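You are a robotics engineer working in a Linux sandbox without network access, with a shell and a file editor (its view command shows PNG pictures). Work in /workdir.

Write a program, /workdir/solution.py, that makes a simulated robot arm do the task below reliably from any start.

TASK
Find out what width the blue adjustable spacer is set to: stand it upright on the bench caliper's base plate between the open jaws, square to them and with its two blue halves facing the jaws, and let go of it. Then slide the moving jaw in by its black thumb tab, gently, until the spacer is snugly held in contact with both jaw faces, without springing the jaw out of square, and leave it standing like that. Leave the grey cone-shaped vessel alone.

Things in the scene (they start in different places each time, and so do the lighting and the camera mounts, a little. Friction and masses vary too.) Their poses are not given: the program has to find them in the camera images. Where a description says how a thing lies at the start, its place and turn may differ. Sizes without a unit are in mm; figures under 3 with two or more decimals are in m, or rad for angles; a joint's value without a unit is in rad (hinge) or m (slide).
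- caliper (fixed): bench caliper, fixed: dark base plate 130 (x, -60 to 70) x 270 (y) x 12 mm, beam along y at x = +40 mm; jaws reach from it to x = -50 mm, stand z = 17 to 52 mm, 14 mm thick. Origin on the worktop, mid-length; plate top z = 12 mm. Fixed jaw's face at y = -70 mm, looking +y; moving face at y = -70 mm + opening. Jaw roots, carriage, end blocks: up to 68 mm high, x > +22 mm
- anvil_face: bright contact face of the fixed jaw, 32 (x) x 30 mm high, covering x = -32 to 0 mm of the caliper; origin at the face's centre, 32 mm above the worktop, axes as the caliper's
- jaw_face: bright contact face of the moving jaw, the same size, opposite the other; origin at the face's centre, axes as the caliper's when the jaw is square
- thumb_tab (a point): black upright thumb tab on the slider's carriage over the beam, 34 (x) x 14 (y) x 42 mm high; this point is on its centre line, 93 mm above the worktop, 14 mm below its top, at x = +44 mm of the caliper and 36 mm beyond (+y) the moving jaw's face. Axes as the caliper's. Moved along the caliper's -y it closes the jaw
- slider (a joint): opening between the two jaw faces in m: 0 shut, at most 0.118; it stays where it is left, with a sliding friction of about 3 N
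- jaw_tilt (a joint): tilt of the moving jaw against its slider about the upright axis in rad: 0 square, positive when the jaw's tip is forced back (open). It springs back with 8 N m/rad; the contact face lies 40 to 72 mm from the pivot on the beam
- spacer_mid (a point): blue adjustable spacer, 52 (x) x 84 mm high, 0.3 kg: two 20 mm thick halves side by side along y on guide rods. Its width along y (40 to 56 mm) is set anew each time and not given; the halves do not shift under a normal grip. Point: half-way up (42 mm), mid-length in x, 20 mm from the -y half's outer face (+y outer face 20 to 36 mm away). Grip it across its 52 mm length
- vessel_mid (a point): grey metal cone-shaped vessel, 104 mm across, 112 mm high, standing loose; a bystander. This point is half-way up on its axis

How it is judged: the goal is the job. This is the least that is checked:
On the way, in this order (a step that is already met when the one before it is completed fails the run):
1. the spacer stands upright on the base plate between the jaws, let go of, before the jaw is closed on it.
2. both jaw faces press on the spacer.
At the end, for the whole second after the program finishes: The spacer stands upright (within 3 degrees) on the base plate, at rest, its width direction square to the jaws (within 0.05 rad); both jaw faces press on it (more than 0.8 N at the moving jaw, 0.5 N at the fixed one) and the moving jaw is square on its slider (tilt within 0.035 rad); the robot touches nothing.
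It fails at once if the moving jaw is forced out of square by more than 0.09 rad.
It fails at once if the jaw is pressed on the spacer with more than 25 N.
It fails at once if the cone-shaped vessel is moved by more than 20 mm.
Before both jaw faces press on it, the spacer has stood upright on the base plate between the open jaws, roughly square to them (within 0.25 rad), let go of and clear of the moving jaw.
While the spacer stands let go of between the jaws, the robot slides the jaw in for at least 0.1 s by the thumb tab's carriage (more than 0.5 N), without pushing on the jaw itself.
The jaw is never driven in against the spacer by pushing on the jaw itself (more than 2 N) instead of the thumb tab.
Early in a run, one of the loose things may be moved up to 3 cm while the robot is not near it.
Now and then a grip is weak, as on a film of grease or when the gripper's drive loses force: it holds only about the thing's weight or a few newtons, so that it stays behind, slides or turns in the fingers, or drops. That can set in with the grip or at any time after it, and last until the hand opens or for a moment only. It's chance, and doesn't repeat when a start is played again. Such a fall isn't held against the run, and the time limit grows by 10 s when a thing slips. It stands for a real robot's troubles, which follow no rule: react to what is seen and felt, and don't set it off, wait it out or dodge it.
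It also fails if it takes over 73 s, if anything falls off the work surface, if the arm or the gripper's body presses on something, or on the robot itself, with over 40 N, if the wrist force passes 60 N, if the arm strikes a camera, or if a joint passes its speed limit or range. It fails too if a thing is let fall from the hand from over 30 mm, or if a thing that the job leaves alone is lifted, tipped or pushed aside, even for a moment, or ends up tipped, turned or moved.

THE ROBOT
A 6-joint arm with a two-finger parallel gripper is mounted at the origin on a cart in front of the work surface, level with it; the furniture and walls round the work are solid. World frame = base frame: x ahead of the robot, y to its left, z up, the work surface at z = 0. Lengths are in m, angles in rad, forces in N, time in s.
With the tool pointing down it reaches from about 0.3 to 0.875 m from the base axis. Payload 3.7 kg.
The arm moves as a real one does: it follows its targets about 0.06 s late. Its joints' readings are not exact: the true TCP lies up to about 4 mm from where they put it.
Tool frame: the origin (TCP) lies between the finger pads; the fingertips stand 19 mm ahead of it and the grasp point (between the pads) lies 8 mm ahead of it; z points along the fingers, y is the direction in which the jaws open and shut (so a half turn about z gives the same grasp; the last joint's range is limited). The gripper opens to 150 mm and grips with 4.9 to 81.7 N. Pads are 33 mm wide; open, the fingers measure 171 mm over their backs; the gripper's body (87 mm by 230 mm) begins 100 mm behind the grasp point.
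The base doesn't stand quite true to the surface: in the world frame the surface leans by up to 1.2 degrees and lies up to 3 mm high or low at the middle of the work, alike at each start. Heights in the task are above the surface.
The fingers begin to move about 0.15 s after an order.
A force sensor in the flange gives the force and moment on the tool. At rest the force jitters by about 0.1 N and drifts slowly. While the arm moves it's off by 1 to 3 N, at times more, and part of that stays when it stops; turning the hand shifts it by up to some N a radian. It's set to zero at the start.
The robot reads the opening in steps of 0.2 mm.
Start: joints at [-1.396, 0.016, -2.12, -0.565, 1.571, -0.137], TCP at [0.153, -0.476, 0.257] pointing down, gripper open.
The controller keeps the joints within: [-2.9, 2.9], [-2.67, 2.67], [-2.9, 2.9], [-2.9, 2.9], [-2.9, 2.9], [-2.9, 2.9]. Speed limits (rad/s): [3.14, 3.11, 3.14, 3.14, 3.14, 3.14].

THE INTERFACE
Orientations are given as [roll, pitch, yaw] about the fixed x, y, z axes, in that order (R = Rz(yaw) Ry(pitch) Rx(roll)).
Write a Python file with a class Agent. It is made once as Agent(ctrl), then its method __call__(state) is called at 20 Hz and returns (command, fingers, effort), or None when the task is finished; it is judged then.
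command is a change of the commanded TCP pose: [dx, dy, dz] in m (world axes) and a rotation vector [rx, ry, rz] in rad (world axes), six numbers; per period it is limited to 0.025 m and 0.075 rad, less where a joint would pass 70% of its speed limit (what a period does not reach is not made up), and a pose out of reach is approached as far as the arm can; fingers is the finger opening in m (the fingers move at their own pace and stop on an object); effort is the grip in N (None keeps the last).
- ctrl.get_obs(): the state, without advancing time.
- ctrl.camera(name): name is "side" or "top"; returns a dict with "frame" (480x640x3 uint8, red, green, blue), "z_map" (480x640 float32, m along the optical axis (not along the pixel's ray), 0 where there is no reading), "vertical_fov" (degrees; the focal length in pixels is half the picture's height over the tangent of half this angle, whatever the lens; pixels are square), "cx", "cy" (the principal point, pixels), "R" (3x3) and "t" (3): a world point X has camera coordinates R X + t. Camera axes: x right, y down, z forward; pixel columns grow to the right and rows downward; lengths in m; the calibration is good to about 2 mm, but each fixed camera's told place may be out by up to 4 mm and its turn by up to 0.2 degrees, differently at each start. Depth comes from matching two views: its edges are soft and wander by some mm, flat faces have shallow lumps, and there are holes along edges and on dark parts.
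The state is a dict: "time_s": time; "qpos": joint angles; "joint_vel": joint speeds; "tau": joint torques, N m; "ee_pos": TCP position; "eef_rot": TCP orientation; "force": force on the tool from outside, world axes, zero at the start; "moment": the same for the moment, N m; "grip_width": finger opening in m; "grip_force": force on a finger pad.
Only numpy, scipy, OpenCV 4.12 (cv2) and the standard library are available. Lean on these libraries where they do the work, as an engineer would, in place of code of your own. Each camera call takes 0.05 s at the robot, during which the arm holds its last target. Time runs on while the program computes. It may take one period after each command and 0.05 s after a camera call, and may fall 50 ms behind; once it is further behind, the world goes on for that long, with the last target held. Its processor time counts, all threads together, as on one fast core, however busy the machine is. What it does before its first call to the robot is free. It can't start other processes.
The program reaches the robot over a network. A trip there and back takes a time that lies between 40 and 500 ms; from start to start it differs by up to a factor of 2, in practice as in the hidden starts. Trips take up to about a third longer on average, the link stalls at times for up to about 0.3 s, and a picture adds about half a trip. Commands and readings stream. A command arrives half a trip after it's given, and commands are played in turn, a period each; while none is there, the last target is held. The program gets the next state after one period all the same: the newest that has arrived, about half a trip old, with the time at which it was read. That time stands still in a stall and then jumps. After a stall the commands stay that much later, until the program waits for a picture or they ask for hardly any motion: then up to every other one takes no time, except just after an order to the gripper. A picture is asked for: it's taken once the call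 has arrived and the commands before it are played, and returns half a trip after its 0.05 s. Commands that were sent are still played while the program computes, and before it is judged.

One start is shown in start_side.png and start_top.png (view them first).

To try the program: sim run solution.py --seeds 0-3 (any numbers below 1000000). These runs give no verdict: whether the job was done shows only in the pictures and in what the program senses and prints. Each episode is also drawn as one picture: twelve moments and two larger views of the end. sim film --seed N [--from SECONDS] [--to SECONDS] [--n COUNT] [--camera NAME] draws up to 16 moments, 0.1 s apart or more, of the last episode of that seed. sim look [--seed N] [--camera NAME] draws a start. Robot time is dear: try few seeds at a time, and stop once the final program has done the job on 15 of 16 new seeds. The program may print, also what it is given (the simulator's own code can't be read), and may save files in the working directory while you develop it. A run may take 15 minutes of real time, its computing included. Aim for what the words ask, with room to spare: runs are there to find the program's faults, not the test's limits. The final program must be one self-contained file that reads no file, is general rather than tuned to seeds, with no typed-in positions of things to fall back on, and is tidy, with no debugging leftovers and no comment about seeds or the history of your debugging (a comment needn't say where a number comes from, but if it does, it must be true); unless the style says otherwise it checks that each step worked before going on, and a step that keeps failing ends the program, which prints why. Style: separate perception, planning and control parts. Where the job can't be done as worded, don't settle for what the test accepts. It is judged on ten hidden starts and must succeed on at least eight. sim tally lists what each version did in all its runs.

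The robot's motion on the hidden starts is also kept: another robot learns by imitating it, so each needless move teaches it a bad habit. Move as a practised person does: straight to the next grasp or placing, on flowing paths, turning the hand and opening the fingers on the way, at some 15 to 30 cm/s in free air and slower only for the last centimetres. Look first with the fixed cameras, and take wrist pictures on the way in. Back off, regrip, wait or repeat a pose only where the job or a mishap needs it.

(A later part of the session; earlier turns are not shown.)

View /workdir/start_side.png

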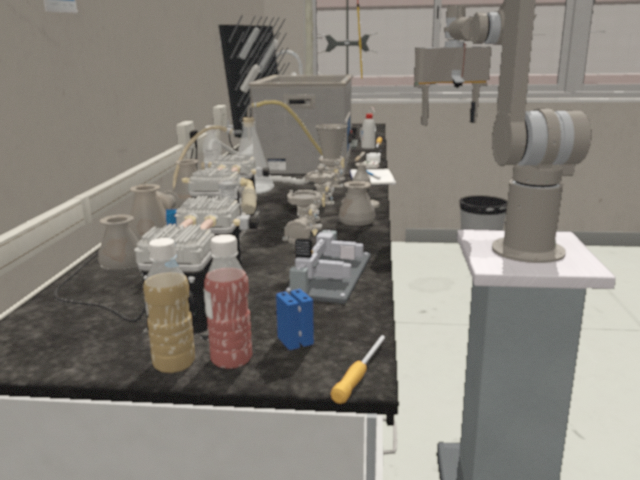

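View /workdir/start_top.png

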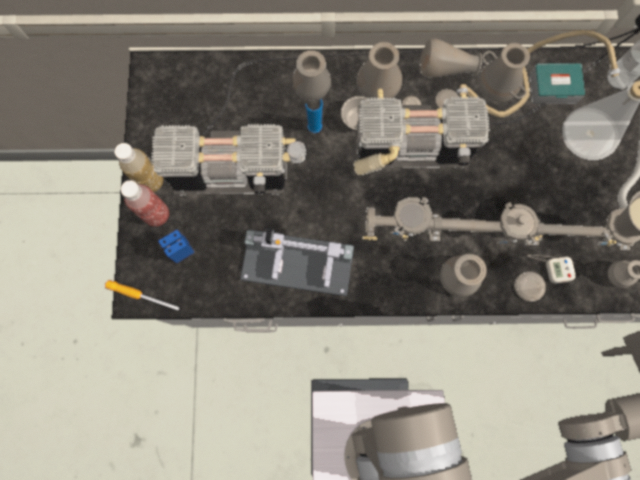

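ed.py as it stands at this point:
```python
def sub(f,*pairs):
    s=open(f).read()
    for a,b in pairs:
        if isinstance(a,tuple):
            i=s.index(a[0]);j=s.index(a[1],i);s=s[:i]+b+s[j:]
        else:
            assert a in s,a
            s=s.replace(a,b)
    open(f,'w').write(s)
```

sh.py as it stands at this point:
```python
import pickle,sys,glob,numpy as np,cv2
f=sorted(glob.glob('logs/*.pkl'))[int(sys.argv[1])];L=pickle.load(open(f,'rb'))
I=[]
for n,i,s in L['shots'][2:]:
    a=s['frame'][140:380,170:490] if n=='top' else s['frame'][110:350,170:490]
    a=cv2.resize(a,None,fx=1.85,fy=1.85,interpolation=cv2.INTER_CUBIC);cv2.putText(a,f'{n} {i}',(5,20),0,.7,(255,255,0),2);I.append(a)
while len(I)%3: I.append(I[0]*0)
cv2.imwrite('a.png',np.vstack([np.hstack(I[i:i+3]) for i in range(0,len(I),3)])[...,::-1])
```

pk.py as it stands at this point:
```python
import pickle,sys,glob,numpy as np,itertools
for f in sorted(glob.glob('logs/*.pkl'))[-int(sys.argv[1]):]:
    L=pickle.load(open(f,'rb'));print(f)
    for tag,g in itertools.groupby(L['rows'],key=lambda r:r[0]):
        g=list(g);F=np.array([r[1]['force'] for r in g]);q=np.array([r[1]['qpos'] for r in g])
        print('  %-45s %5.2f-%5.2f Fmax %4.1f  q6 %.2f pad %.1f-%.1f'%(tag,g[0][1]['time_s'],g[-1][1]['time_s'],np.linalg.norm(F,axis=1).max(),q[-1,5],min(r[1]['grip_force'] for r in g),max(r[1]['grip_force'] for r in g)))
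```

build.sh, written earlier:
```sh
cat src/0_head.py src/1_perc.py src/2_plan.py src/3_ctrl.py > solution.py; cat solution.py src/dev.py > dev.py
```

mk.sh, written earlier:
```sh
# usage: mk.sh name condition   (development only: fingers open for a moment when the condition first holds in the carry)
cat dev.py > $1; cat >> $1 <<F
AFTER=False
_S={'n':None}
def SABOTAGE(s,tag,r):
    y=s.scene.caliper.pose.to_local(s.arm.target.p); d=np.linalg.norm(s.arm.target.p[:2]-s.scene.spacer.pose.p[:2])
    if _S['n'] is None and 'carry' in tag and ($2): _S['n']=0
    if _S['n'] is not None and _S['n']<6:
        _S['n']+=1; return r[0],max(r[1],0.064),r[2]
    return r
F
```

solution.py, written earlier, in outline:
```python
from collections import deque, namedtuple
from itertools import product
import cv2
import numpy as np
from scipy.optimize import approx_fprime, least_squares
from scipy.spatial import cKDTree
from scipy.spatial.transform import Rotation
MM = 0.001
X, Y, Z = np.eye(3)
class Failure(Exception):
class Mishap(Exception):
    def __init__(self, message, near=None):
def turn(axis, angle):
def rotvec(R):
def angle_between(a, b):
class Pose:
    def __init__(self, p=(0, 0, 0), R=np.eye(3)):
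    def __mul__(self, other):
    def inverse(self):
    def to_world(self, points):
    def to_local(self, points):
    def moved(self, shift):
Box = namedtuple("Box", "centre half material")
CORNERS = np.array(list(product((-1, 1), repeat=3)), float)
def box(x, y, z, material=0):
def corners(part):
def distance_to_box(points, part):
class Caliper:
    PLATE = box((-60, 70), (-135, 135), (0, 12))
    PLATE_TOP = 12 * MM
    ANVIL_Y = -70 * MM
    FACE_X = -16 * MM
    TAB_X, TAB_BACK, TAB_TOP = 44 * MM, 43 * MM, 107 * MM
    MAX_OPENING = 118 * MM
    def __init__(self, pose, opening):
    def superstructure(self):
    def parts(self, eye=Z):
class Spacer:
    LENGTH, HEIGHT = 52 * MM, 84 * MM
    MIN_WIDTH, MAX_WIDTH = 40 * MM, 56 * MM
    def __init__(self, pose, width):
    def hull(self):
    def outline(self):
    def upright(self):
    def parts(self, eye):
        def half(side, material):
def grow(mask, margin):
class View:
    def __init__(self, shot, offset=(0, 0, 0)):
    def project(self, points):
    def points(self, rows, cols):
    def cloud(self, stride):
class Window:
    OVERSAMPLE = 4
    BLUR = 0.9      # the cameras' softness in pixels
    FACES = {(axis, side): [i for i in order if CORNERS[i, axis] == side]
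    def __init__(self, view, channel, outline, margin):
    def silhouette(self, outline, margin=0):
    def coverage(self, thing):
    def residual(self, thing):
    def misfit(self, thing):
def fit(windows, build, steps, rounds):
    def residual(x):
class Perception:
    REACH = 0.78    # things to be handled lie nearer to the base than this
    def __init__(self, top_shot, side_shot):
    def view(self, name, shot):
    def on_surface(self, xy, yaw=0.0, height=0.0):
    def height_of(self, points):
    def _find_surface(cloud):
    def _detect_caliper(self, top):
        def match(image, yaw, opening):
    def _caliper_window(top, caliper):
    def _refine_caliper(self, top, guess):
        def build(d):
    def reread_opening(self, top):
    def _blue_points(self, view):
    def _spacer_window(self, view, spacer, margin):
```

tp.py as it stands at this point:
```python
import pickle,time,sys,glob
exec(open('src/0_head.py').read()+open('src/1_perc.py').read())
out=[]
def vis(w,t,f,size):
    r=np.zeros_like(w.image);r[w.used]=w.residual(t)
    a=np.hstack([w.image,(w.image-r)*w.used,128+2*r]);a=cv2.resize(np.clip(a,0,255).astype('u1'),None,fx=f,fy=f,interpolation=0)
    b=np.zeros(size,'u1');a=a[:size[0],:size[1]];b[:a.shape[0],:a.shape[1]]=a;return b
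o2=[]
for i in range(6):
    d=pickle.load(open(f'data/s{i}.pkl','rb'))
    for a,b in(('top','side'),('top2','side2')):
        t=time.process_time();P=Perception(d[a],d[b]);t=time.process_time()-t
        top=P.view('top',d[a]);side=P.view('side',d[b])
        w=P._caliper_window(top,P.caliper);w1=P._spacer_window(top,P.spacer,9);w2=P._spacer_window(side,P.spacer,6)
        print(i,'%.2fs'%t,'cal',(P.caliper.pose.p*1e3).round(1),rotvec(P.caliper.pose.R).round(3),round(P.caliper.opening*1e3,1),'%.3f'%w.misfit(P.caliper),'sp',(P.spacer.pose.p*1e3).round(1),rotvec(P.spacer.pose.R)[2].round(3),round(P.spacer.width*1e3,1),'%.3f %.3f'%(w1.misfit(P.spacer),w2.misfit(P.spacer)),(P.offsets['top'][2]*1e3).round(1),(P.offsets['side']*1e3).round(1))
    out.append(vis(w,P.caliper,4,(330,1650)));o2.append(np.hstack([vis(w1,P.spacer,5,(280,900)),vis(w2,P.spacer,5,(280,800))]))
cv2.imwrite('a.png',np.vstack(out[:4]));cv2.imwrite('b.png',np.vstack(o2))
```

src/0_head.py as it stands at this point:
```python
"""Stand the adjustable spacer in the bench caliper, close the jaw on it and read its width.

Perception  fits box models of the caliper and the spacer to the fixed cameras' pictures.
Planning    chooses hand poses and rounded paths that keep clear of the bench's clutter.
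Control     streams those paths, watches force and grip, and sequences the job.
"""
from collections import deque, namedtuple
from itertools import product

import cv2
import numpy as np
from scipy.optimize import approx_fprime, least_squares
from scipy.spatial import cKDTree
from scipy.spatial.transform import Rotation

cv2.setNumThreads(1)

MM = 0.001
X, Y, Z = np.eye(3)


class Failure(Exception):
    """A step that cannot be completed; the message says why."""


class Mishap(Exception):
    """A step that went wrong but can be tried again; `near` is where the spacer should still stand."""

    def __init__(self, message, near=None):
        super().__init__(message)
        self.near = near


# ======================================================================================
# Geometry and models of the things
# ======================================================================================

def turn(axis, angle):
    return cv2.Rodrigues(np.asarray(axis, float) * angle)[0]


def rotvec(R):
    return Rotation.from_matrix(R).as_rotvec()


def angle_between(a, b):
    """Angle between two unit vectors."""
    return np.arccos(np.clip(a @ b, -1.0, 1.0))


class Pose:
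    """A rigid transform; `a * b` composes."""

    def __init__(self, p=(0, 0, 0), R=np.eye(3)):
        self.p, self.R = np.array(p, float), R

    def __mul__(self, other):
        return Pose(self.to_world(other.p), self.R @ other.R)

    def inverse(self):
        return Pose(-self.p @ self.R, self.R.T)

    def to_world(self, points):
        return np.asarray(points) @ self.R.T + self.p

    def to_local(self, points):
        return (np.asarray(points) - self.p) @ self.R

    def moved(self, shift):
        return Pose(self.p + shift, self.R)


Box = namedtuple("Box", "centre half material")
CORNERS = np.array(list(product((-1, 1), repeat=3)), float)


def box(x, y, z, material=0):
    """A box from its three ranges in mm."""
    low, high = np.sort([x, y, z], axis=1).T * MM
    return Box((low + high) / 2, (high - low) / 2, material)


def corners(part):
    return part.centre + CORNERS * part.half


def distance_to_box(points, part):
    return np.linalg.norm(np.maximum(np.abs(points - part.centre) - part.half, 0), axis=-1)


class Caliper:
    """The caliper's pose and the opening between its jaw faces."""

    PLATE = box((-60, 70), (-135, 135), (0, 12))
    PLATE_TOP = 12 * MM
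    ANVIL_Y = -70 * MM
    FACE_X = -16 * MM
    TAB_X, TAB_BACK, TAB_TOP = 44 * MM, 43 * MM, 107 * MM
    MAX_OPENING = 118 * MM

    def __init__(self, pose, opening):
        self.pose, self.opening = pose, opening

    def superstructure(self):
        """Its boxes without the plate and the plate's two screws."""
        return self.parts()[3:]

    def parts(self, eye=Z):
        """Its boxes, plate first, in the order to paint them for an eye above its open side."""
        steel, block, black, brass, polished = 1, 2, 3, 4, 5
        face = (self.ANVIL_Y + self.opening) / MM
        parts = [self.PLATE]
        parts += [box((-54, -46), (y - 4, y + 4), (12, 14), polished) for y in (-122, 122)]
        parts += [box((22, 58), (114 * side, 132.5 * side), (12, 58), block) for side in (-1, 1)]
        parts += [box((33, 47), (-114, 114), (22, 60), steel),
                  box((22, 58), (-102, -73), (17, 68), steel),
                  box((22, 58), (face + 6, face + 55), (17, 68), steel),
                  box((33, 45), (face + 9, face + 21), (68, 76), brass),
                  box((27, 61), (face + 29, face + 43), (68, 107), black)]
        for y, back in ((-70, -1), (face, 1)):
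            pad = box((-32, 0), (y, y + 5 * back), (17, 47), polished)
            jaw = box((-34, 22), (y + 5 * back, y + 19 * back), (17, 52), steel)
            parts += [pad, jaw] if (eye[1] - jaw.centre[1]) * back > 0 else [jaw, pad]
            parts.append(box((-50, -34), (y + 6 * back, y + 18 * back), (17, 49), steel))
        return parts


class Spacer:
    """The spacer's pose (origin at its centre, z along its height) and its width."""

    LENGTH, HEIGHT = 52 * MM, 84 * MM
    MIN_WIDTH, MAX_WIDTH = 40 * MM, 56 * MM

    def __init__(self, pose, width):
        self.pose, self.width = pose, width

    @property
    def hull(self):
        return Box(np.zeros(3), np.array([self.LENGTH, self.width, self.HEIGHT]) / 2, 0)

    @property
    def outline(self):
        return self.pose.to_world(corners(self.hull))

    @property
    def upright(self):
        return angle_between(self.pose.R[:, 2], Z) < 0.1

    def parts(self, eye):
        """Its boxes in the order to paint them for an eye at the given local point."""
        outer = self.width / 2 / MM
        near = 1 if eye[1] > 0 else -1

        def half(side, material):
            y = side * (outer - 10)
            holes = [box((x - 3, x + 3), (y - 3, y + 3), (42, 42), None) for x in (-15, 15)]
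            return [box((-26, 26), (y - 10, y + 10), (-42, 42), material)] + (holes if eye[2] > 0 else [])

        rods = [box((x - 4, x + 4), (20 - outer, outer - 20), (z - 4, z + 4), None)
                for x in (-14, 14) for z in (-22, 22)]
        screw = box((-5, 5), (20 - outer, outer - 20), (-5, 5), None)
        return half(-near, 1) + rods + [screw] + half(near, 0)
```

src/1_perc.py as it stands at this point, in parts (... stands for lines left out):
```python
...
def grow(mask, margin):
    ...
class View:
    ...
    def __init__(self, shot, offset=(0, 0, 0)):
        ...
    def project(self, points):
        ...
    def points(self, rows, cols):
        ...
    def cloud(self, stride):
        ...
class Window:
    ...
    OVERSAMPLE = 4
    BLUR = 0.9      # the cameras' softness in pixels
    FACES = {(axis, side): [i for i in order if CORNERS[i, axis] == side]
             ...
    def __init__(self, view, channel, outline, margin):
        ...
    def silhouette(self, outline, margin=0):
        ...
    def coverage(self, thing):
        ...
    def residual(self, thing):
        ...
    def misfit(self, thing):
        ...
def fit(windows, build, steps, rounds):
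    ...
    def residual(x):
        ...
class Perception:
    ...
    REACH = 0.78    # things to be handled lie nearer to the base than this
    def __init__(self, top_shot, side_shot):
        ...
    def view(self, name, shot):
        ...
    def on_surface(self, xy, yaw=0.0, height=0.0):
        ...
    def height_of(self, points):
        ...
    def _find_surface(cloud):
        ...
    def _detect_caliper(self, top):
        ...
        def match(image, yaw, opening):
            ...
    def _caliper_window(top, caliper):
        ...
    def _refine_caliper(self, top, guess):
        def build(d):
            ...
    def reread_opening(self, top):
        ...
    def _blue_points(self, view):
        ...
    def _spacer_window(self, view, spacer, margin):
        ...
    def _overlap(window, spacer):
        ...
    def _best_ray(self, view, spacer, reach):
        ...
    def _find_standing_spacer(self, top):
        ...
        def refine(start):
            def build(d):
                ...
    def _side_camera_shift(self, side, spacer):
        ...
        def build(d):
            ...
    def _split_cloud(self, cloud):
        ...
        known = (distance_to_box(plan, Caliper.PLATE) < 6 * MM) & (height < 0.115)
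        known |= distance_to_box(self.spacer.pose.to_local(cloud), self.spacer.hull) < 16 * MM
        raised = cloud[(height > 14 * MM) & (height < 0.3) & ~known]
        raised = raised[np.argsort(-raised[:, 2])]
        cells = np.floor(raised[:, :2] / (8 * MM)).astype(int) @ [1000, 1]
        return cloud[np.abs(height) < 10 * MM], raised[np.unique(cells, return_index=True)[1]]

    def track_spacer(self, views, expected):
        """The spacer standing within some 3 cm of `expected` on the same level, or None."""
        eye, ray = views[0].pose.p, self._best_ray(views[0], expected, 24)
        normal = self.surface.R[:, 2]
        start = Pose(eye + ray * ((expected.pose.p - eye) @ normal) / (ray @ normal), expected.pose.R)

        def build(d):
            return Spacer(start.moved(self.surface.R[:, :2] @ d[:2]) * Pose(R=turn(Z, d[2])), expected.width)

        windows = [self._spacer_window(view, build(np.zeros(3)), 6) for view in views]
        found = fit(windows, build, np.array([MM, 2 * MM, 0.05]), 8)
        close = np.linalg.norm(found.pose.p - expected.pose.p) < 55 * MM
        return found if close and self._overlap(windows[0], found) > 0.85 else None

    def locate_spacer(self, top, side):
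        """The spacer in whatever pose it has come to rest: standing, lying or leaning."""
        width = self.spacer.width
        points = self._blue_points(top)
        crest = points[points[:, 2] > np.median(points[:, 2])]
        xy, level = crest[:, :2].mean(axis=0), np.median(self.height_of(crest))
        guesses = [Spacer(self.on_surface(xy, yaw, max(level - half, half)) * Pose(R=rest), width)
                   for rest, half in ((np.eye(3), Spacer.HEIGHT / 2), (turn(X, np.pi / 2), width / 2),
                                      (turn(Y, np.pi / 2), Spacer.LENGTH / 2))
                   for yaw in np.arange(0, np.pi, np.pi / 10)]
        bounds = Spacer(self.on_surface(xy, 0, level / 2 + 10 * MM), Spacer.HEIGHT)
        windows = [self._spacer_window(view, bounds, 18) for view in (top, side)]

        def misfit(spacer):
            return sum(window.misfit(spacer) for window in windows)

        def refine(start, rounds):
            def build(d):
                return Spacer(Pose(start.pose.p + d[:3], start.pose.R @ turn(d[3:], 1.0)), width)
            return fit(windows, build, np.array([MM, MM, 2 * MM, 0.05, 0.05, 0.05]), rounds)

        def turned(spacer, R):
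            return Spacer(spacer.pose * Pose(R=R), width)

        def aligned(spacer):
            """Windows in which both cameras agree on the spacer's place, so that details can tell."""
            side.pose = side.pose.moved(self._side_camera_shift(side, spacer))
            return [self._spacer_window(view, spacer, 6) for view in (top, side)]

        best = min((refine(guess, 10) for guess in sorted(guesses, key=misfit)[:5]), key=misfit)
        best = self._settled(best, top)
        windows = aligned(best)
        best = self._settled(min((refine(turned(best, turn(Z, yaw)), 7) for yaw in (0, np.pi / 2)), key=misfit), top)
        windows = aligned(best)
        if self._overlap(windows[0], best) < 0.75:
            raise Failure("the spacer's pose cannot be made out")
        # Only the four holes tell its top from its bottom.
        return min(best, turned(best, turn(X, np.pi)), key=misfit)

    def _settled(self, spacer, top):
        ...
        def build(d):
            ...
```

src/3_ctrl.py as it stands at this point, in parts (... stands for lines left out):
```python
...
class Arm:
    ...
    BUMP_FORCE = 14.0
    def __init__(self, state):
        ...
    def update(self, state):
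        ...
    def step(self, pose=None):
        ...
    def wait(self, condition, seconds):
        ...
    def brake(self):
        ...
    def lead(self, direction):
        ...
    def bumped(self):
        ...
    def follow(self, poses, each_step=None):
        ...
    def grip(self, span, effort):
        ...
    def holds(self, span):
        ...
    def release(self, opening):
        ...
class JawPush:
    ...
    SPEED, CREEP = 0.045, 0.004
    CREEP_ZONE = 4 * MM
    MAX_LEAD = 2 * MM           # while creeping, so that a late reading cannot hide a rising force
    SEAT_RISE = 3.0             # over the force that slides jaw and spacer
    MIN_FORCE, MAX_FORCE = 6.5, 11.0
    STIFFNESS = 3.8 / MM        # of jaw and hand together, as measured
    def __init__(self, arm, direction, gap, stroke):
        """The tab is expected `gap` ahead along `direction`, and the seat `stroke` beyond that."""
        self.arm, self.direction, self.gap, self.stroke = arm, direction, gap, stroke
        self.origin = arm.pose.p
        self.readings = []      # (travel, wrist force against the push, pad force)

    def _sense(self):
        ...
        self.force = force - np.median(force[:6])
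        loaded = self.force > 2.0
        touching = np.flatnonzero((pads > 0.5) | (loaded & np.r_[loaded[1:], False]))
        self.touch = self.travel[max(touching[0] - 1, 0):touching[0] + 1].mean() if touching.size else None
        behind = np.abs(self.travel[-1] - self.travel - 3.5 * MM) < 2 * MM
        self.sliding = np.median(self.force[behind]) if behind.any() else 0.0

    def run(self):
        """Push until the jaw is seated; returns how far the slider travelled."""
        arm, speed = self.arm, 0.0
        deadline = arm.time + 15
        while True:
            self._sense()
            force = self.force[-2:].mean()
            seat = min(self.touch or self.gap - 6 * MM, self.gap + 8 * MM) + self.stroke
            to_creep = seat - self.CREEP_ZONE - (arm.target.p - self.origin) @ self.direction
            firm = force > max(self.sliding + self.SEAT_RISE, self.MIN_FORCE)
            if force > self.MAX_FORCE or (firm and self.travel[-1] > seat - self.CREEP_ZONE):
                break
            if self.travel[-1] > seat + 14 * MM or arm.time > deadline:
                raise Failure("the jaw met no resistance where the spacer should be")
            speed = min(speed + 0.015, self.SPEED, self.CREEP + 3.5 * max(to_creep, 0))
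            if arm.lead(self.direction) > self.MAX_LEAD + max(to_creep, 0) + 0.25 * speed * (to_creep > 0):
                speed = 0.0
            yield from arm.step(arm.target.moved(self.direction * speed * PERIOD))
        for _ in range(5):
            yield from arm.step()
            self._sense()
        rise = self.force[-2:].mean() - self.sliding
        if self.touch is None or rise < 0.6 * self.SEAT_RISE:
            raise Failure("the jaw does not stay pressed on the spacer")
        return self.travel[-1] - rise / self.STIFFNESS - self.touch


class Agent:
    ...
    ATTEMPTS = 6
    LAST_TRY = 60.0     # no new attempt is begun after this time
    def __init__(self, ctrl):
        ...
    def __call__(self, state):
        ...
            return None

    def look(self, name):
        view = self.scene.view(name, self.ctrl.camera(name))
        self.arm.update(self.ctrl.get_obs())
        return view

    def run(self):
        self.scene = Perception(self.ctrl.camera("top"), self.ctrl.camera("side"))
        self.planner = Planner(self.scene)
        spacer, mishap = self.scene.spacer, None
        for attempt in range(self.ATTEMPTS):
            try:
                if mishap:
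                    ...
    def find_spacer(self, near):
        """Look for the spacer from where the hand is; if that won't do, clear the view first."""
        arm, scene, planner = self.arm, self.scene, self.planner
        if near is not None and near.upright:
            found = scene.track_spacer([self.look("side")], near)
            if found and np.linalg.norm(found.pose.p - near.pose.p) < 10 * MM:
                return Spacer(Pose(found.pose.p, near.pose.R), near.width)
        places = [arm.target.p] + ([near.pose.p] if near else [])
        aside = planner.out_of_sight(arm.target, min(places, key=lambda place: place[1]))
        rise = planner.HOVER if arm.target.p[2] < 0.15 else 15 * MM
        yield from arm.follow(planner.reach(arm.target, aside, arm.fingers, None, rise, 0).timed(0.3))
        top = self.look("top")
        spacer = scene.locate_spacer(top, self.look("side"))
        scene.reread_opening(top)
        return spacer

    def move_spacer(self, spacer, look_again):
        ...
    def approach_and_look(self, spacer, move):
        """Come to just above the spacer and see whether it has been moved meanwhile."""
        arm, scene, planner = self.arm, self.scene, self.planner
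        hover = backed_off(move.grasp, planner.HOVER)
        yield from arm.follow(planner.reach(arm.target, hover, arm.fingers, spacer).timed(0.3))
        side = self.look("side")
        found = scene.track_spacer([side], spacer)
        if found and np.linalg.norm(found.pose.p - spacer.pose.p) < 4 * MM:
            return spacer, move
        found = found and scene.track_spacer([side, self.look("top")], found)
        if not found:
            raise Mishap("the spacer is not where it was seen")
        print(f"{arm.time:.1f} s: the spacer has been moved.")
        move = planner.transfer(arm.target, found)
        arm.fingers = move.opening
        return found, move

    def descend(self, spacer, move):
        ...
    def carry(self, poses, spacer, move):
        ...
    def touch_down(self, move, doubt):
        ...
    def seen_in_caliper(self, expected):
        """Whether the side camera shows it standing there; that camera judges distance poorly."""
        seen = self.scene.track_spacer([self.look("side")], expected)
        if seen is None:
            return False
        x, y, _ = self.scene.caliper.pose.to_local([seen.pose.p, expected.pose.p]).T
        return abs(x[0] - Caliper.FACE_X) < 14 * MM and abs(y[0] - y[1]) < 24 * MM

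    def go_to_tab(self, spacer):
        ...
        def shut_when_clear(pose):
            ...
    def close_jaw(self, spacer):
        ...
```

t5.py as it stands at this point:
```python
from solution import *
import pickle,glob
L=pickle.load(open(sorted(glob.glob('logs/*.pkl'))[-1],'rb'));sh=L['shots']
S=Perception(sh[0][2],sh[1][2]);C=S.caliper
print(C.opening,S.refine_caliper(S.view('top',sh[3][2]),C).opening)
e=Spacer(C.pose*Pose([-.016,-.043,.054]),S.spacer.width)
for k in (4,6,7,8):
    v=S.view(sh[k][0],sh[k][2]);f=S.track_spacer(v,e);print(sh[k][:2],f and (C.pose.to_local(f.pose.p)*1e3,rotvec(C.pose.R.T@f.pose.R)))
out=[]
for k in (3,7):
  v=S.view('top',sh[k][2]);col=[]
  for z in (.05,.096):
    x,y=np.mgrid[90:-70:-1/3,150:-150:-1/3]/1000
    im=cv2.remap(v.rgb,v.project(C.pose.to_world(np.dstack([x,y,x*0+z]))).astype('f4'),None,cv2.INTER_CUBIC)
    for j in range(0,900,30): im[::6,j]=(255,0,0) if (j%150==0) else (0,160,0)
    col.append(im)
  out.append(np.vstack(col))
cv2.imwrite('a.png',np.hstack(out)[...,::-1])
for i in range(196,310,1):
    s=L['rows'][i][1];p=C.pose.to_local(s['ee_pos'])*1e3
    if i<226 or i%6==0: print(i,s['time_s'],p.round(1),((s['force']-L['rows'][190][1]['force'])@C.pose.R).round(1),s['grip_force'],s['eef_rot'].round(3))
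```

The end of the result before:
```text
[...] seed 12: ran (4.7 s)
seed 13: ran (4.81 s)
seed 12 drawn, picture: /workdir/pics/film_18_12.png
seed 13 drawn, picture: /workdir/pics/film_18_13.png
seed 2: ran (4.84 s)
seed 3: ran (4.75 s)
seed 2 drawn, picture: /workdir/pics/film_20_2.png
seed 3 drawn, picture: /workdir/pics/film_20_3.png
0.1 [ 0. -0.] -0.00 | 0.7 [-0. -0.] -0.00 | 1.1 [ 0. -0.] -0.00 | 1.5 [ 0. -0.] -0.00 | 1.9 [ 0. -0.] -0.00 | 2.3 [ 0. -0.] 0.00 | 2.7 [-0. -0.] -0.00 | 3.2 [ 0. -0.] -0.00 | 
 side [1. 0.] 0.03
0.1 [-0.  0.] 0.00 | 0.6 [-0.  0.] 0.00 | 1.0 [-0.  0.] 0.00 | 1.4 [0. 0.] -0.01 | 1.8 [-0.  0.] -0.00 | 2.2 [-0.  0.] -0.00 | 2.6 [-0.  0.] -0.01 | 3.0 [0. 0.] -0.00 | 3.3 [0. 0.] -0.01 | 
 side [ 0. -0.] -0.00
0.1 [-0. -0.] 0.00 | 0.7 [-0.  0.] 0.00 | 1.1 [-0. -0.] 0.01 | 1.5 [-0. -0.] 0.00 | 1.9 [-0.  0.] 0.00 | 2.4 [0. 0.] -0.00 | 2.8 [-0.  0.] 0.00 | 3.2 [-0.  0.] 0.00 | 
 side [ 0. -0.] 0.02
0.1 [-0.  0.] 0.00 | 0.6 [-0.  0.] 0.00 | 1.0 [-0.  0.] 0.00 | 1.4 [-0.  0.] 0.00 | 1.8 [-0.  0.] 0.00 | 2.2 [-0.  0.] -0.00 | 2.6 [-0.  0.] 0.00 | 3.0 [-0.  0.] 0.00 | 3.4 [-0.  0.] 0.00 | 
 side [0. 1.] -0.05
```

```bash
cd /workdir; cat > t12.py <<'E'
from solution import *
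import pickle,glob
o=[]
for f in sorted(glob.glob('logs/*.pkl')):
    L=pickle.load(open(f,'rb'));sh=L['shots'];S=Perception(sh[0][2],sh[1][2]);v=S.view('side',sh[2][2]);g=S.track_spacer([v],S.spacer)
    print(f,(S.spacer.pose.p*1e3).round(),((g.pose.p-S.spacer.pose.p)*1e3).round(1),rotvec(S.spacer.pose.R.T@g.pose.R)[2].round(2),[r[1]['grip_width'] for r in L['rows'] if 'carry' in r[0]][1])
    u,w=v.project(S.spacer.pose.p).astype(int)
    o.append(np.vstack([cv2.resize(sh[k][2]['frame'][w-40:w+40,u-25:u+25],None,fx=4,fy=4,interpolation=cv2.INTER_CUBIC) for k in(1,2)]))
cv2.imwrite('a.png',np.hstack(o)[...,::-1])
E
python3 t12.py
```

View /workdir/a.png

```text
logs/1799217761.pkl [ 387. -208.   45.] [ 0.8 -0.2 -0. ] -0.04 0.051863
logs/1799218276232.pkl [ 373. -279.   45.] [-0.4  0.   0. ] 0.21 0.051863
logs/1799218276793.pkl [490. 371.  37.] [21.2 -7.9 -0.1] 0.03 0.052079999999999994
logs/1799218281039.pkl [ 432. -165.   44.] [14.7  9.1 -0.2] -0.05 0.052514
logs/1799218451234.pkl [ 443. -249.   45.] [-0.9  1.   0. ] -0.02 0.052079999999999994
logs/1799218493230.pkl [ 402. -153.   44.] [-0.  0. -0.] 0.0 0.051863
logs/1799219024455.pkl [ 388. -229.   45.] [ 0.1  0.5 -0. ] -0.01 0.052514
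logs/1799219064523.pkl [372. 352.  40.] [-11.1   8.5  -0. ] 0.09 0.052731
logs/1799219109769.pkl [ 458. -150.   44.] [ -5.8 -28.2   0.4] 0.0 0.054033
```

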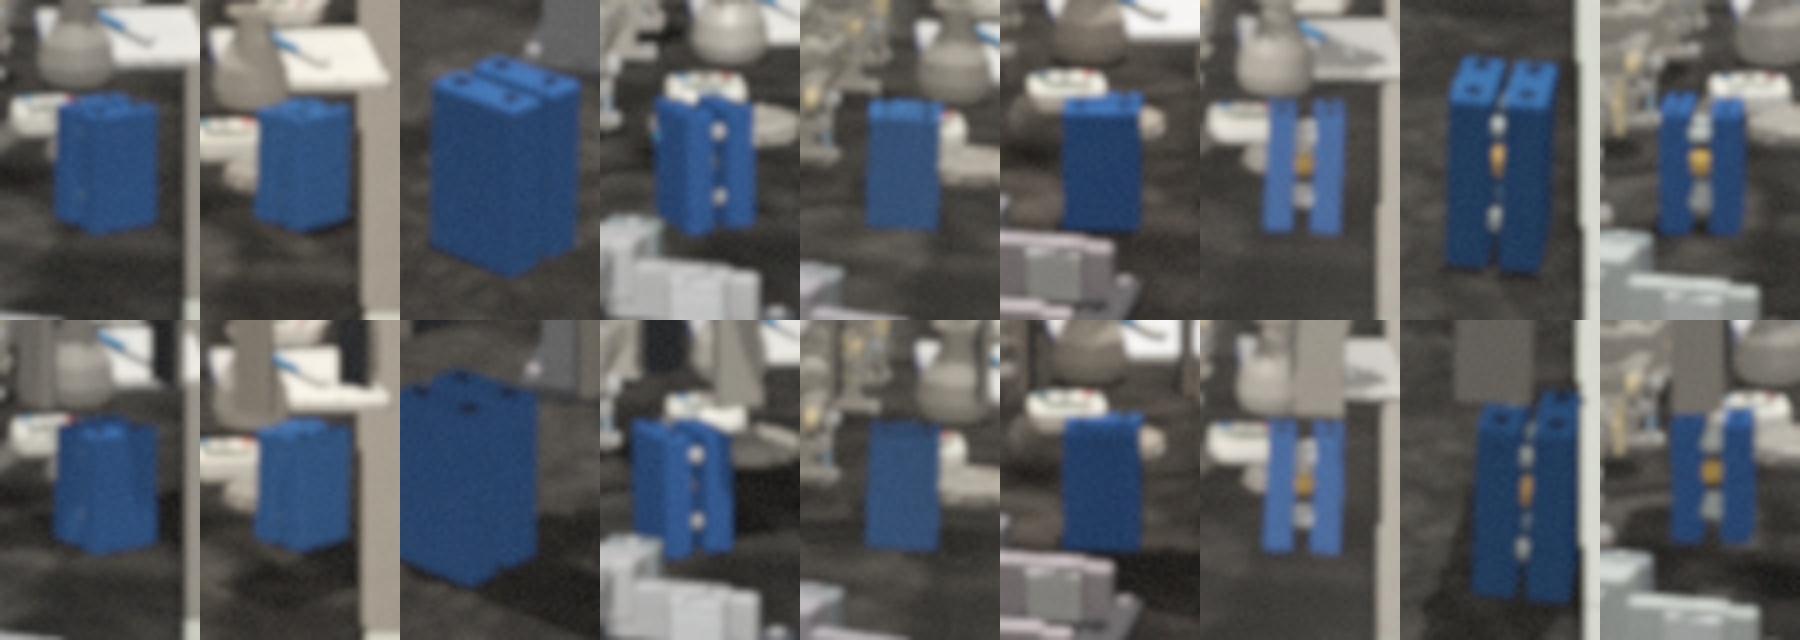

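```bash
cd /workdir; cat > t13.py <<'E'
from solution import *
import pickle,glob
for f in sorted(glob.glob('logs/*.pkl')):
    L=pickle.load(open(f,'rb'));sh=L['shots'];S=Perception(sh[0][2],sh[1][2]);v=S.view('side',sh[2][2]);g=S.track_spacer([v],S.spacer);r=[]
    for dy in (0,.15,-.15,.3,-.3):
        st=Pose(g.pose.p,S.spacer.pose.R@turn(Z,dy));b=lambda d:Spacer(st.moved([d[0],d[1],0])*Pose(R=turn(Z,d[2] if len(d)>2 else 0)),g.width)
        w=S._spacer_window(v,g,6);a=fit([w],b,np.array([MM,2*MM]),6);c=fit([w],b,np.array([MM,2*MM,.05]),8)
        r.append('%.2f(%.2f)'%(w.misfit(c)/w.misfit(a),rotvec(S.spacer.pose.R.T@c.pose.R)[2]))
    print(f,r)
E
python3 t13.py
```

```text
logs/1799217761.pkl ['1.01(-0.00)', '0.75(-0.00)', '0.94(-0.09)', '0.56(0.03)', '0.51(-0.08)']
logs/1799218276232.pkl ['0.73(0.23)', '0.95(0.21)', '1.05(-0.11)', '0.81(0.23)', '0.98(-0.30)']
logs/1799218276793.pkl ['0.97(0.00)', '0.71(0.06)', '0.66(0.00)', '0.31(0.08)', '0.23(-0.01)']
logs/1799218281039.pkl ['0.85(-0.06)', '0.41(-0.05)', '0.66(-0.05)', '0.85(0.45)', '0.21(-0.05)']
logs/1799218451234.pkl ['0.77(-0.02)', '0.78(0.04)', '0.81(-0.03)', '0.70(0.15)', '0.54(-0.04)']
logs/1799218493230.pkl ['1.00(0.00)', '0.70(0.04)', '0.76(0.02)', '0.68(0.12)', '0.54(-0.00)']
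logs/1799219024455.pkl ['1.01(-0.00)', '0.51(0.00)', '0.55(0.00)', '0.54(0.13)', '0.11(-0.00)']
logs/1799219064523.pkl ['0.77(0.09)', '0.84(0.10)', '0.18(0.10)', '0.49(0.13)', '0.32(0.14)']
logs/1799219109769.pkl ['1.00(0.00)', '0.79(0.08)', '0.57(0.04)', '0.52(0.08)', '0.28(0.08)']
```

```bash
cd /workdir; python3 - <<'E'
from ed import sub
sub('src/0_head.py',("(y, y + 5 * back)","(y, y + 4 * back)"),("(y + 5 * back, y + 19 * back)","(y + 4 * back, y + 18 * back)"),("(y + 6 * back, y + 18 * back)","(y + 5 * back, y + 17 * back)"),("(face + 6, face + 55)","(face + 4.5, face + 53.5)"),("(face + 9, face + 21)","(face + 8, face + 20)"))
sub('src/1_perc.py',
(("    def track_spacer","    def locate_spacer"),'''    def track_spacer(self, view, expected):
        """The spacer standing within a few cm of `expected` on the same level, or None."""
        eye, ray = view.pose.p, self._best_ray(view, expected, 24)
        normal = self.surface.R[:, 2]
        start = Pose(eye + ray * ((expected.pose.p - eye) @ normal) / (ray @ normal), expected.pose.R)

        def build(d):
            return Spacer(start.moved(self.surface.R[:, :2] @ d[:2]) * Pose(R=turn(Z, d[2:].sum())), expected.width)

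        window = self._spacer_window(view, build(np.zeros(2)), 6)
        found = fit([window], build, np.array([MM, 2 * MM]), 6)
        # A turn shows poorly from the side, so it is believed only if it explains much.
        turned = fit([window], build, np.array([MM, 2 * MM, 0.05]), 6)
        if window.misfit(turned) < 0.6 * window.misfit(found):
            found = turned
        close = np.linalg.norm(found.pose.p - expected.pose.p) < 55 * MM
        return found if close and self._overlap(window, found) > 0.85 else None

'''))
sub('src/3_ctrl.py',
('track_spacer([self.look("side")], ','track_spacer(self.look("side"), '),
(('        side = self.look("side")\n','        print(f"{arm.time:.1f} s: the spacer has been moved'),'''        found = scene.track_spacer(self.look("side"), spacer)
        if found is None:
            raise Mishap("the spacer is not where it was seen")
        if np.linalg.norm(found.pose.p - spacer.pose.p) < 4 * MM:
            return spacer, move
'''),
("self.origin = arm.pose.p","self.origin = arm.target.p"),
(("    def run(self):\n        \"\"\"Push","class Agent"),'''    def _advance(self, deadline):
        """Move in until the force rises as it does at the seat."""
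        arm, speed = self.arm, 0.0
        while True:
            self._sense()
            force = self.force[-2:].mean()
            seat = min(self.touch or self.gap - 6 * MM, self.gap + 8 * MM) + self.stroke
            firm = force > max(self.sliding + self.SEAT_RISE, self.MIN_FORCE)
            if force > self.MAX_FORCE or (firm and self.travel[-1] > seat - 2 * self.CREEP_ZONE):
                return
            if self.travel[-1] > seat + 14 * MM or arm.time > deadline:
                raise Failure("the jaw met no resistance where the spacer should be")
            to_creep = max(seat - self.CREEP_ZONE - (arm.target.p - self.origin) @ self.direction, 0)
            speed = min(speed + 0.015, self.SPEED, self.CREEP + 3.5 * to_creep)
            if arm.lead(self.direction) > self.MAX_LEAD + to_creep + 0.25 * speed * (to_creep > 0):
                speed = 0.0
            yield from arm.step(arm.target.moved(self.direction * speed * PERIOD))

    def run(self):
        """Push until the jaw stays pressed on the spacer; returns how far the slider travelled."""
        deadline = self.arm.time + 15
        for _ in range(3):
            yield from self._advance(deadline)
            for _ in range(4):
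                yield from self.arm.step()
                self._sense()
            rise = self.force[-2:].mean() - self.sliding
            if self.touch is not None and rise > self.SEAT_RISE:
                return self.travel[-1] - rise / self.STIFFNESS - self.touch
        raise Failure("the jaw does not stay pressed on the spacer")


'''))
sub('src/dev.py',("views[0]","views"))
sub('tq.py',("track_spacer([v]","track_spacer(v"))
E
sh build.sh; OMP_NUM_THREADS=1 python3 tq.py | cut -c1-70; sh mk.sh dC.py "y[1]>-0.125"; sim run dC.py --seeds 11-11;  sim run dC.py --seeds 13-13; sim run dev.py --seeds 14-15
```

```text
0 105.8 [0.09 0.02 0.04 0.06 0.02 0.01 1.15] [1.8, 2.85, 1.3] [-0.01  
1 98.3 [0.09 0.01 0.06 0.05 0.02 0.01 1.12] [1.55, 3.05, 1.3] [-0.01  
2 102.6 [0.18 0.01 0.05 0.06 0.02 0.02 0.96] [2.05, 2.4, 1.4] [-0.01  
3 93.6 [0.1  0.02 0.06 0.13 0.02 0.01 1.21] [3.7, 2.65, 1.3] [-0.01  0
4 102.9 [0.18 0.01 0.04 0.07 0.02 0.01 1.16] [1.8, 2.85, 1.3] [-0.01  
5 92.8 [0.21 0.01 0.03 0.06 0.02 0.01 0.92] [1.95, 2.2, 1.3] [-0.01  0
('side', 183) (array([-14.45403243, -27.57815079,  54.        ]), np.f
('side', 448) (array([-15.31284602, -38.19227017,  54.        ]), np.f
('side', 468) (array([-14.33095132, -41.2316864 ,  54.        ]), np.f
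seed 11: ran (40.68 s, 2.83 s of it while the program computed)
  peaks (forces smoothed over 0.04 s; joint_speed as a share of its limit): {'wrist_N': 16.06, 'joint_speed': 0.54}
  printed:
      track [ 0.4 -0.2 -0. ] 0.0 0.99
    6.4 s: the spacer slipped out of the fingers.
      located [-104.1 -108.    26. ] [[0.0, 0.47, -0.88], [0.0, -0.88, -0.47], [-1.0, -0.0, -0.0]]
    15.6 s: the spacer has been turned over or set aside, and needs a new look.
      located [   5.4 -341.    26. ] [[0.0, -0.95, -0.31], [-0.0, -0.31, 0.95], [-1.0, -0.0, -0.0]]
    24.8 s: the spacer has been turned over or set aside, and needs a new look.
      located [   5.8 -342.6   42. ] [[-0.3, -0.95, -0.0], [0.95, -0.3, -0.0], [-0.0, 0.0, 1.0]]
      track [-1.9  8.1 -0.1] 0.0 0.98
      push touch 16.7 stroke 42.6/41.3 sliding 3.8 peak 8.6 pad 4.1
      track [ 1.3  6.6 -0.1] 0.0 0.99
    Done: the caliper reads 52.6 mm (the top camera made the spacer 54.0 mm wide).
    /workdir/logs/1799219526408.pkl
seed 11 drawn, picture: /workdir/pics/film_21_11.png
1 run
seed 13: ran (10.69 s, 1.75 s of it while the program computed)
  peaks (forces smoothed over 0.04 s; joint_speed as a share of its limit): {'wrist_N': 4.5, 'joint_speed': 0.31}
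  printed:
      track [ -6.1 -21.6   0.3] 0.0 0.99
    2.6 s: the spacer has been moved.
    6.1 s: the spacer slipped out of the fingers.
      located [ -4.5 -22.3  48.8] [[-0.96, -0.12, 0.27], [0.28, -0.1, 0.96], [-0.09, 0.99, 0.13]]
    Stopped: there is no room for the hand to move the spacer.
    /workdir/logs/1799219590678.pkl
seed 13 drawn, picture: /workdir/pics/film_22_13.png
1 run
seed 14: ran (31.27 s, 3.62 s of it while the program computed)
  peaks (forces smoothed over 0.04 s; joint_speed as a share of its limit): {'wrist_N': 11.91, 'joint_speed': 0.52}
  printed:
      track [22.8 -6.7 -0. ] 0.0 0.99
    5.3 s: the spacer has been moved.
    9.7 s: the spacer has been turned over or set aside, and needs a new look.
      located [-53.4 236.   42. ] [[-1.0, -0.05, -0.0], [0.05, -1.0, -0.0], [-0.0, -0.0, 1.0]]
      track [ 1.2  7.6 -0.1] 0.0 1.0
      push touch 22.6 stroke 55.0/55.4 sliding 4.1 peak 8.3 pad 3.8
      track [ 1.6  7.7 -0.1] 0.0 0.99
    Done: the caliper reads 49.6 mm (the top camera made the spacer 49.2 mm wide).
      after: open 49.4 [-13.6 -44.7  54. ] gap 0.7 [ 0.    -0.    -0.009]
    /workdir/logs/1799219620002.pkl
seed 15: ran (20.88 s, 1.2 s of it while the program computed)
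  peaks (forces smoothed over 0.04 s; joint_speed as a share of its limit): {'wrist_N': 11.47, 'joint_speed': 0.51}
  printed:
      track [19.9 16.  -0.3] 0.0 0.96
    4.9 s: the spacer has been moved.
      track [-2.1 -0.   0. ] 0.0 0.97
      push touch 17.9 stroke 58.8/58.8 sliding 4.1 peak 8.6 pad 4.1
      track [-3.  -1.2  0. ] 0.0 0.97
    Done: the caliper reads 43.7 mm (the top camera made the spacer 43.7 mm wide).
      after: open 43.8 [-20.1 -48.9  54. ] gap -0.7 [-0.     0.     3.141]
    /workdir/logs/1799219620052.pkl
seed 14 drawn, picture: /workdir/pics/film_24_14.png
seed 15 drawn, picture: /workdir/pics/film_24_15.png
2 run
```

View /workdir/pics/film_24_14.png

```bash
cd /workdir; python3 sh.py -3; python3 pk.py 2; cat > t14.py <<'E'
from solution import *
import pickle,glob
L=pickle.load(open('logs/1799219620002.pkl','rb'));sh=L['shots'];S=Perception(sh[0][2],sh[1][2]);P=Planner(S);v=S.view('side',sh[2][2]);g=S.track_spacer(v,S.spacer);pts=P._obstacles()
print(S.caliper.pose.p,rotvec(S.caliper.pose.R))
for sp in(S.spacer,g):
  print(sp.pose.p,sp.pose.R[:,0])
  for lean in range(-50,51,10):
    o=[]
    for side in(0,np.pi):
      gr=P._grip(sp,0,np.radians(lean),side);o.append('g %.0f'%(P._grasp_room(sp.pose,gr,pts)[0]*1e3))
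      for t in P._seats(sp): o.append('%.0f'%(P._approach_clearance(t*gr.hand,.068,pts)*1e3) if P.reachable(t*gr.hand) else 'X')
    print(lean,o)
E
python3 t14.py
```

View /workdir/a.png

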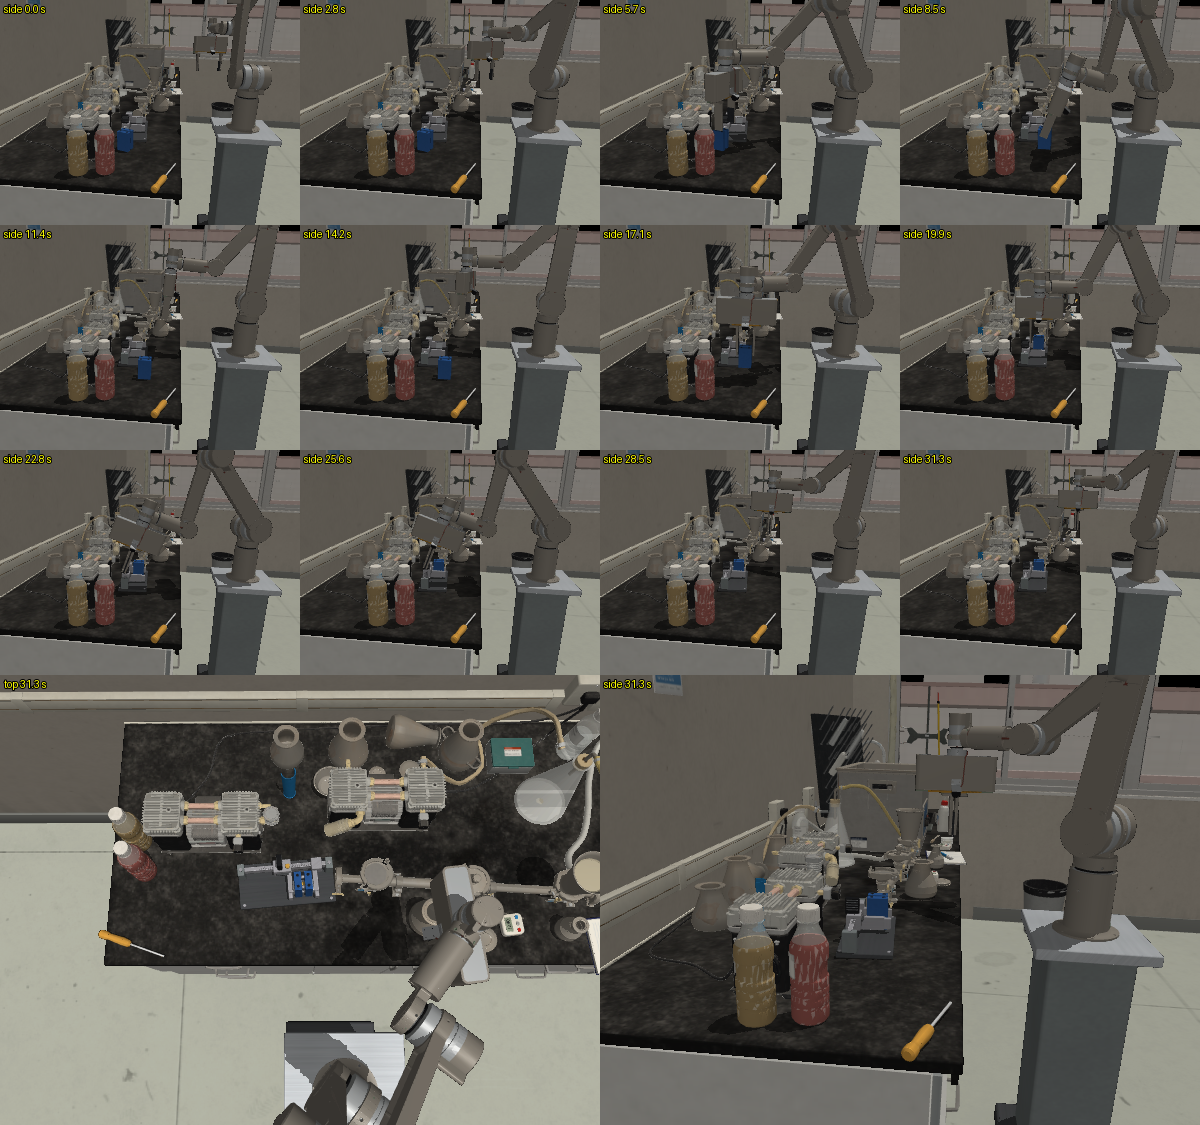

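```text
logs/1799219620002.pkl
  move_spacer/approach_and_look/follow           0.00- 5.13 Fmax  3.0  q6 0.79 pad 0.0-0.0
  move_spacer/descend/follow                     5.18- 6.69 Fmax  2.3  q6 0.84 pad 0.0-0.0
                                                 6.74- 6.74 Fmax  1.6  q6 0.84 pad 0.0-0.0
  move_spacer/grip/wait                          6.79- 7.24 Fmax  6.1  q6 0.84 pad 0.0-0.9
  move_spacer/carry                              7.29- 8.59 Fmax  5.4  q6 0.62 pad 15.0-15.0
  move_spacer/touch_down                         8.64- 9.29 Fmax  6.3  q6 0.62 pad 15.0-15.0
  move_spacer/release/wait                       9.33- 9.64 Fmax 10.4  q6 0.62 pad 0.0-15.0
  find_spacer/follow                             9.69-11.94 Fmax  3.4  q6 -0.41 pad 0.0-0.0
  move_spacer/descend/follow                    11.99-15.99 Fmax  2.9  q6 2.10 pad 0.0-0.0
                                                16.04-16.04 Fmax  1.3  q6 2.10 pad 0.0-0.0
  move_spacer/grip/wait                         16.09-16.54 Fmax  1.3  q6 2.10 pad 0.0-1.4
  move_spacer/carry                             16.59-18.63 Fmax  4.8  q6 1.60 pad 15.0-15.0
  move_spacer/touch_down                        18.69-19.39 Fmax  5.2  q6 1.60 pad 15.0-15.0
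  move_spacer/release/wait                      19.44-19.69 Fmax 13.4  q6 1.60 pad 0.0-15.0
  go_to_tab/follow                              19.74-22.04 Fmax  3.2  q6 1.83 pad 0.0-0.0
  close_jaw/_r/run/_advance                     22.09-25.71 Fmax  7.8  q6 1.70 pad 0.0-3.2
  close_jaw/_r/run                              25.76-25.91 Fmax  8.9  q6 1.69 pad 3.3-3.8
  close_jaw/follow                              25.95-26.61 Fmax  9.0  q6 1.72 pad 0.0-3.8
                                                26.66-28.88 Fmax  2.8  q6 0.82 pad 0.0-0.0
logs/1799219620052.pkl
  move_spacer/approach_and_look/follow           0.00- 4.73 Fmax  6.9  q6 -0.45 pad 0.0-0.0
  move_spacer/descend/follow                     4.78- 5.71 Fmax  7.4  q6 -0.46 pad 0.0-0.0
                                                 5.77- 5.77 Fmax  5.6  q6 -0.46 pad 0.0-0.0
  move_spacer/grip/wait                          5.82- 6.27 Fmax  6.1  q6 -0.46 pad 0.0-0.1
  move_spacer/carry                              6.32- 8.62 Fmax  9.8  q6 -1.10 pad 15.0-15.0
  move_spacer/touch_down                         8.67- 9.62 Fmax  7.6  q6 -1.11 pad 15.0-15.0
  move_spacer/release/wait                       9.67- 9.97 Fmax 14.7  q6 -1.11 pad 0.0-15.0
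  go_to_tab/follow                              10.02-11.37 Fmax  9.6  q6 -0.83 pad 0.0-0.0
  close_jaw/_r/run/_advance                     11.42-15.12 Fmax  6.4  q6 -0.92 pad 0.0-3.3
  close_jaw/_r/run                              15.18-15.32 Fmax  4.5  q6 -0.92 pad 3.5-4.2
  close_jaw/follow                              15.38-16.02 Fmax  7.8  q6 -0.90 pad 0.0-4.1
                                                16.07-18.45 Fmax  6.9  q6 -1.90 pad 0.0-0.0
[ 0.55675132  0.15936414 -0.0015454 ] [-0.01000748  0.00396251  0.09288104]
[0.56627278 0.3743509  0.03823649] [-9.52868651e-01  3.03383051e-01  2.40277398e-04]
-50 ['g 0', '0', '0', 'g 0', '0', '0']
-40 ['g 0', '5', '0', 'g 0', '5', '0']
-30 ['g 0', '5', '5', 'g 0', '5', '5']
-20 ['g 0', '6', '6', 'g 0', '6', '6']
-10 ['g 0', '8', '8', 'g 0', '8', '8']
0 ['g 0', '10', '10', 'g 0', '10', '10']
10 ['g 0', '8', '8', 'g 0', '8', '8']
20 ['g 0', '6', '6', 'g 0', '6', '6']
30 ['g 0', '5', '5', 'g 0', '5', '5']
40 ['g 0', '0', '5', 'g 0', '0', '5']
50 ['g 0', '0', '0', 'g 0', '0', '0']
[0.58903751 0.36766505 0.03822502] [-9.52868651e-01  3.03383051e-01  2.40277398e-04]
-50 ['g 0', '0', '0', 'g 0', '0', '0']
-40 ['g 0', '5', '0', 'g 0', '5', '0']
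-30 ['g 0', '5', '5', 'g 0', '5', '5']
-20 ['g 0', '6', '6', 'g 0', '6', '6']
-10 ['g 0', '8', '8', 'g 0', '8', '8']
0 ['g 0', '10', '10', 'g 0', '10', '10']
10 ['g 0', '8', '8', 'g 0', '8', '8']
20 ['g 0', '6', '6', 'g 0', '6', '6']
30 ['g 0', '5', '5', 'g 0', '5', '5']
40 ['g 0', '0', '5', 'g 0', '0', '5']
50 ['g 0', '0', '0', 'g 0', '0', '0']
```

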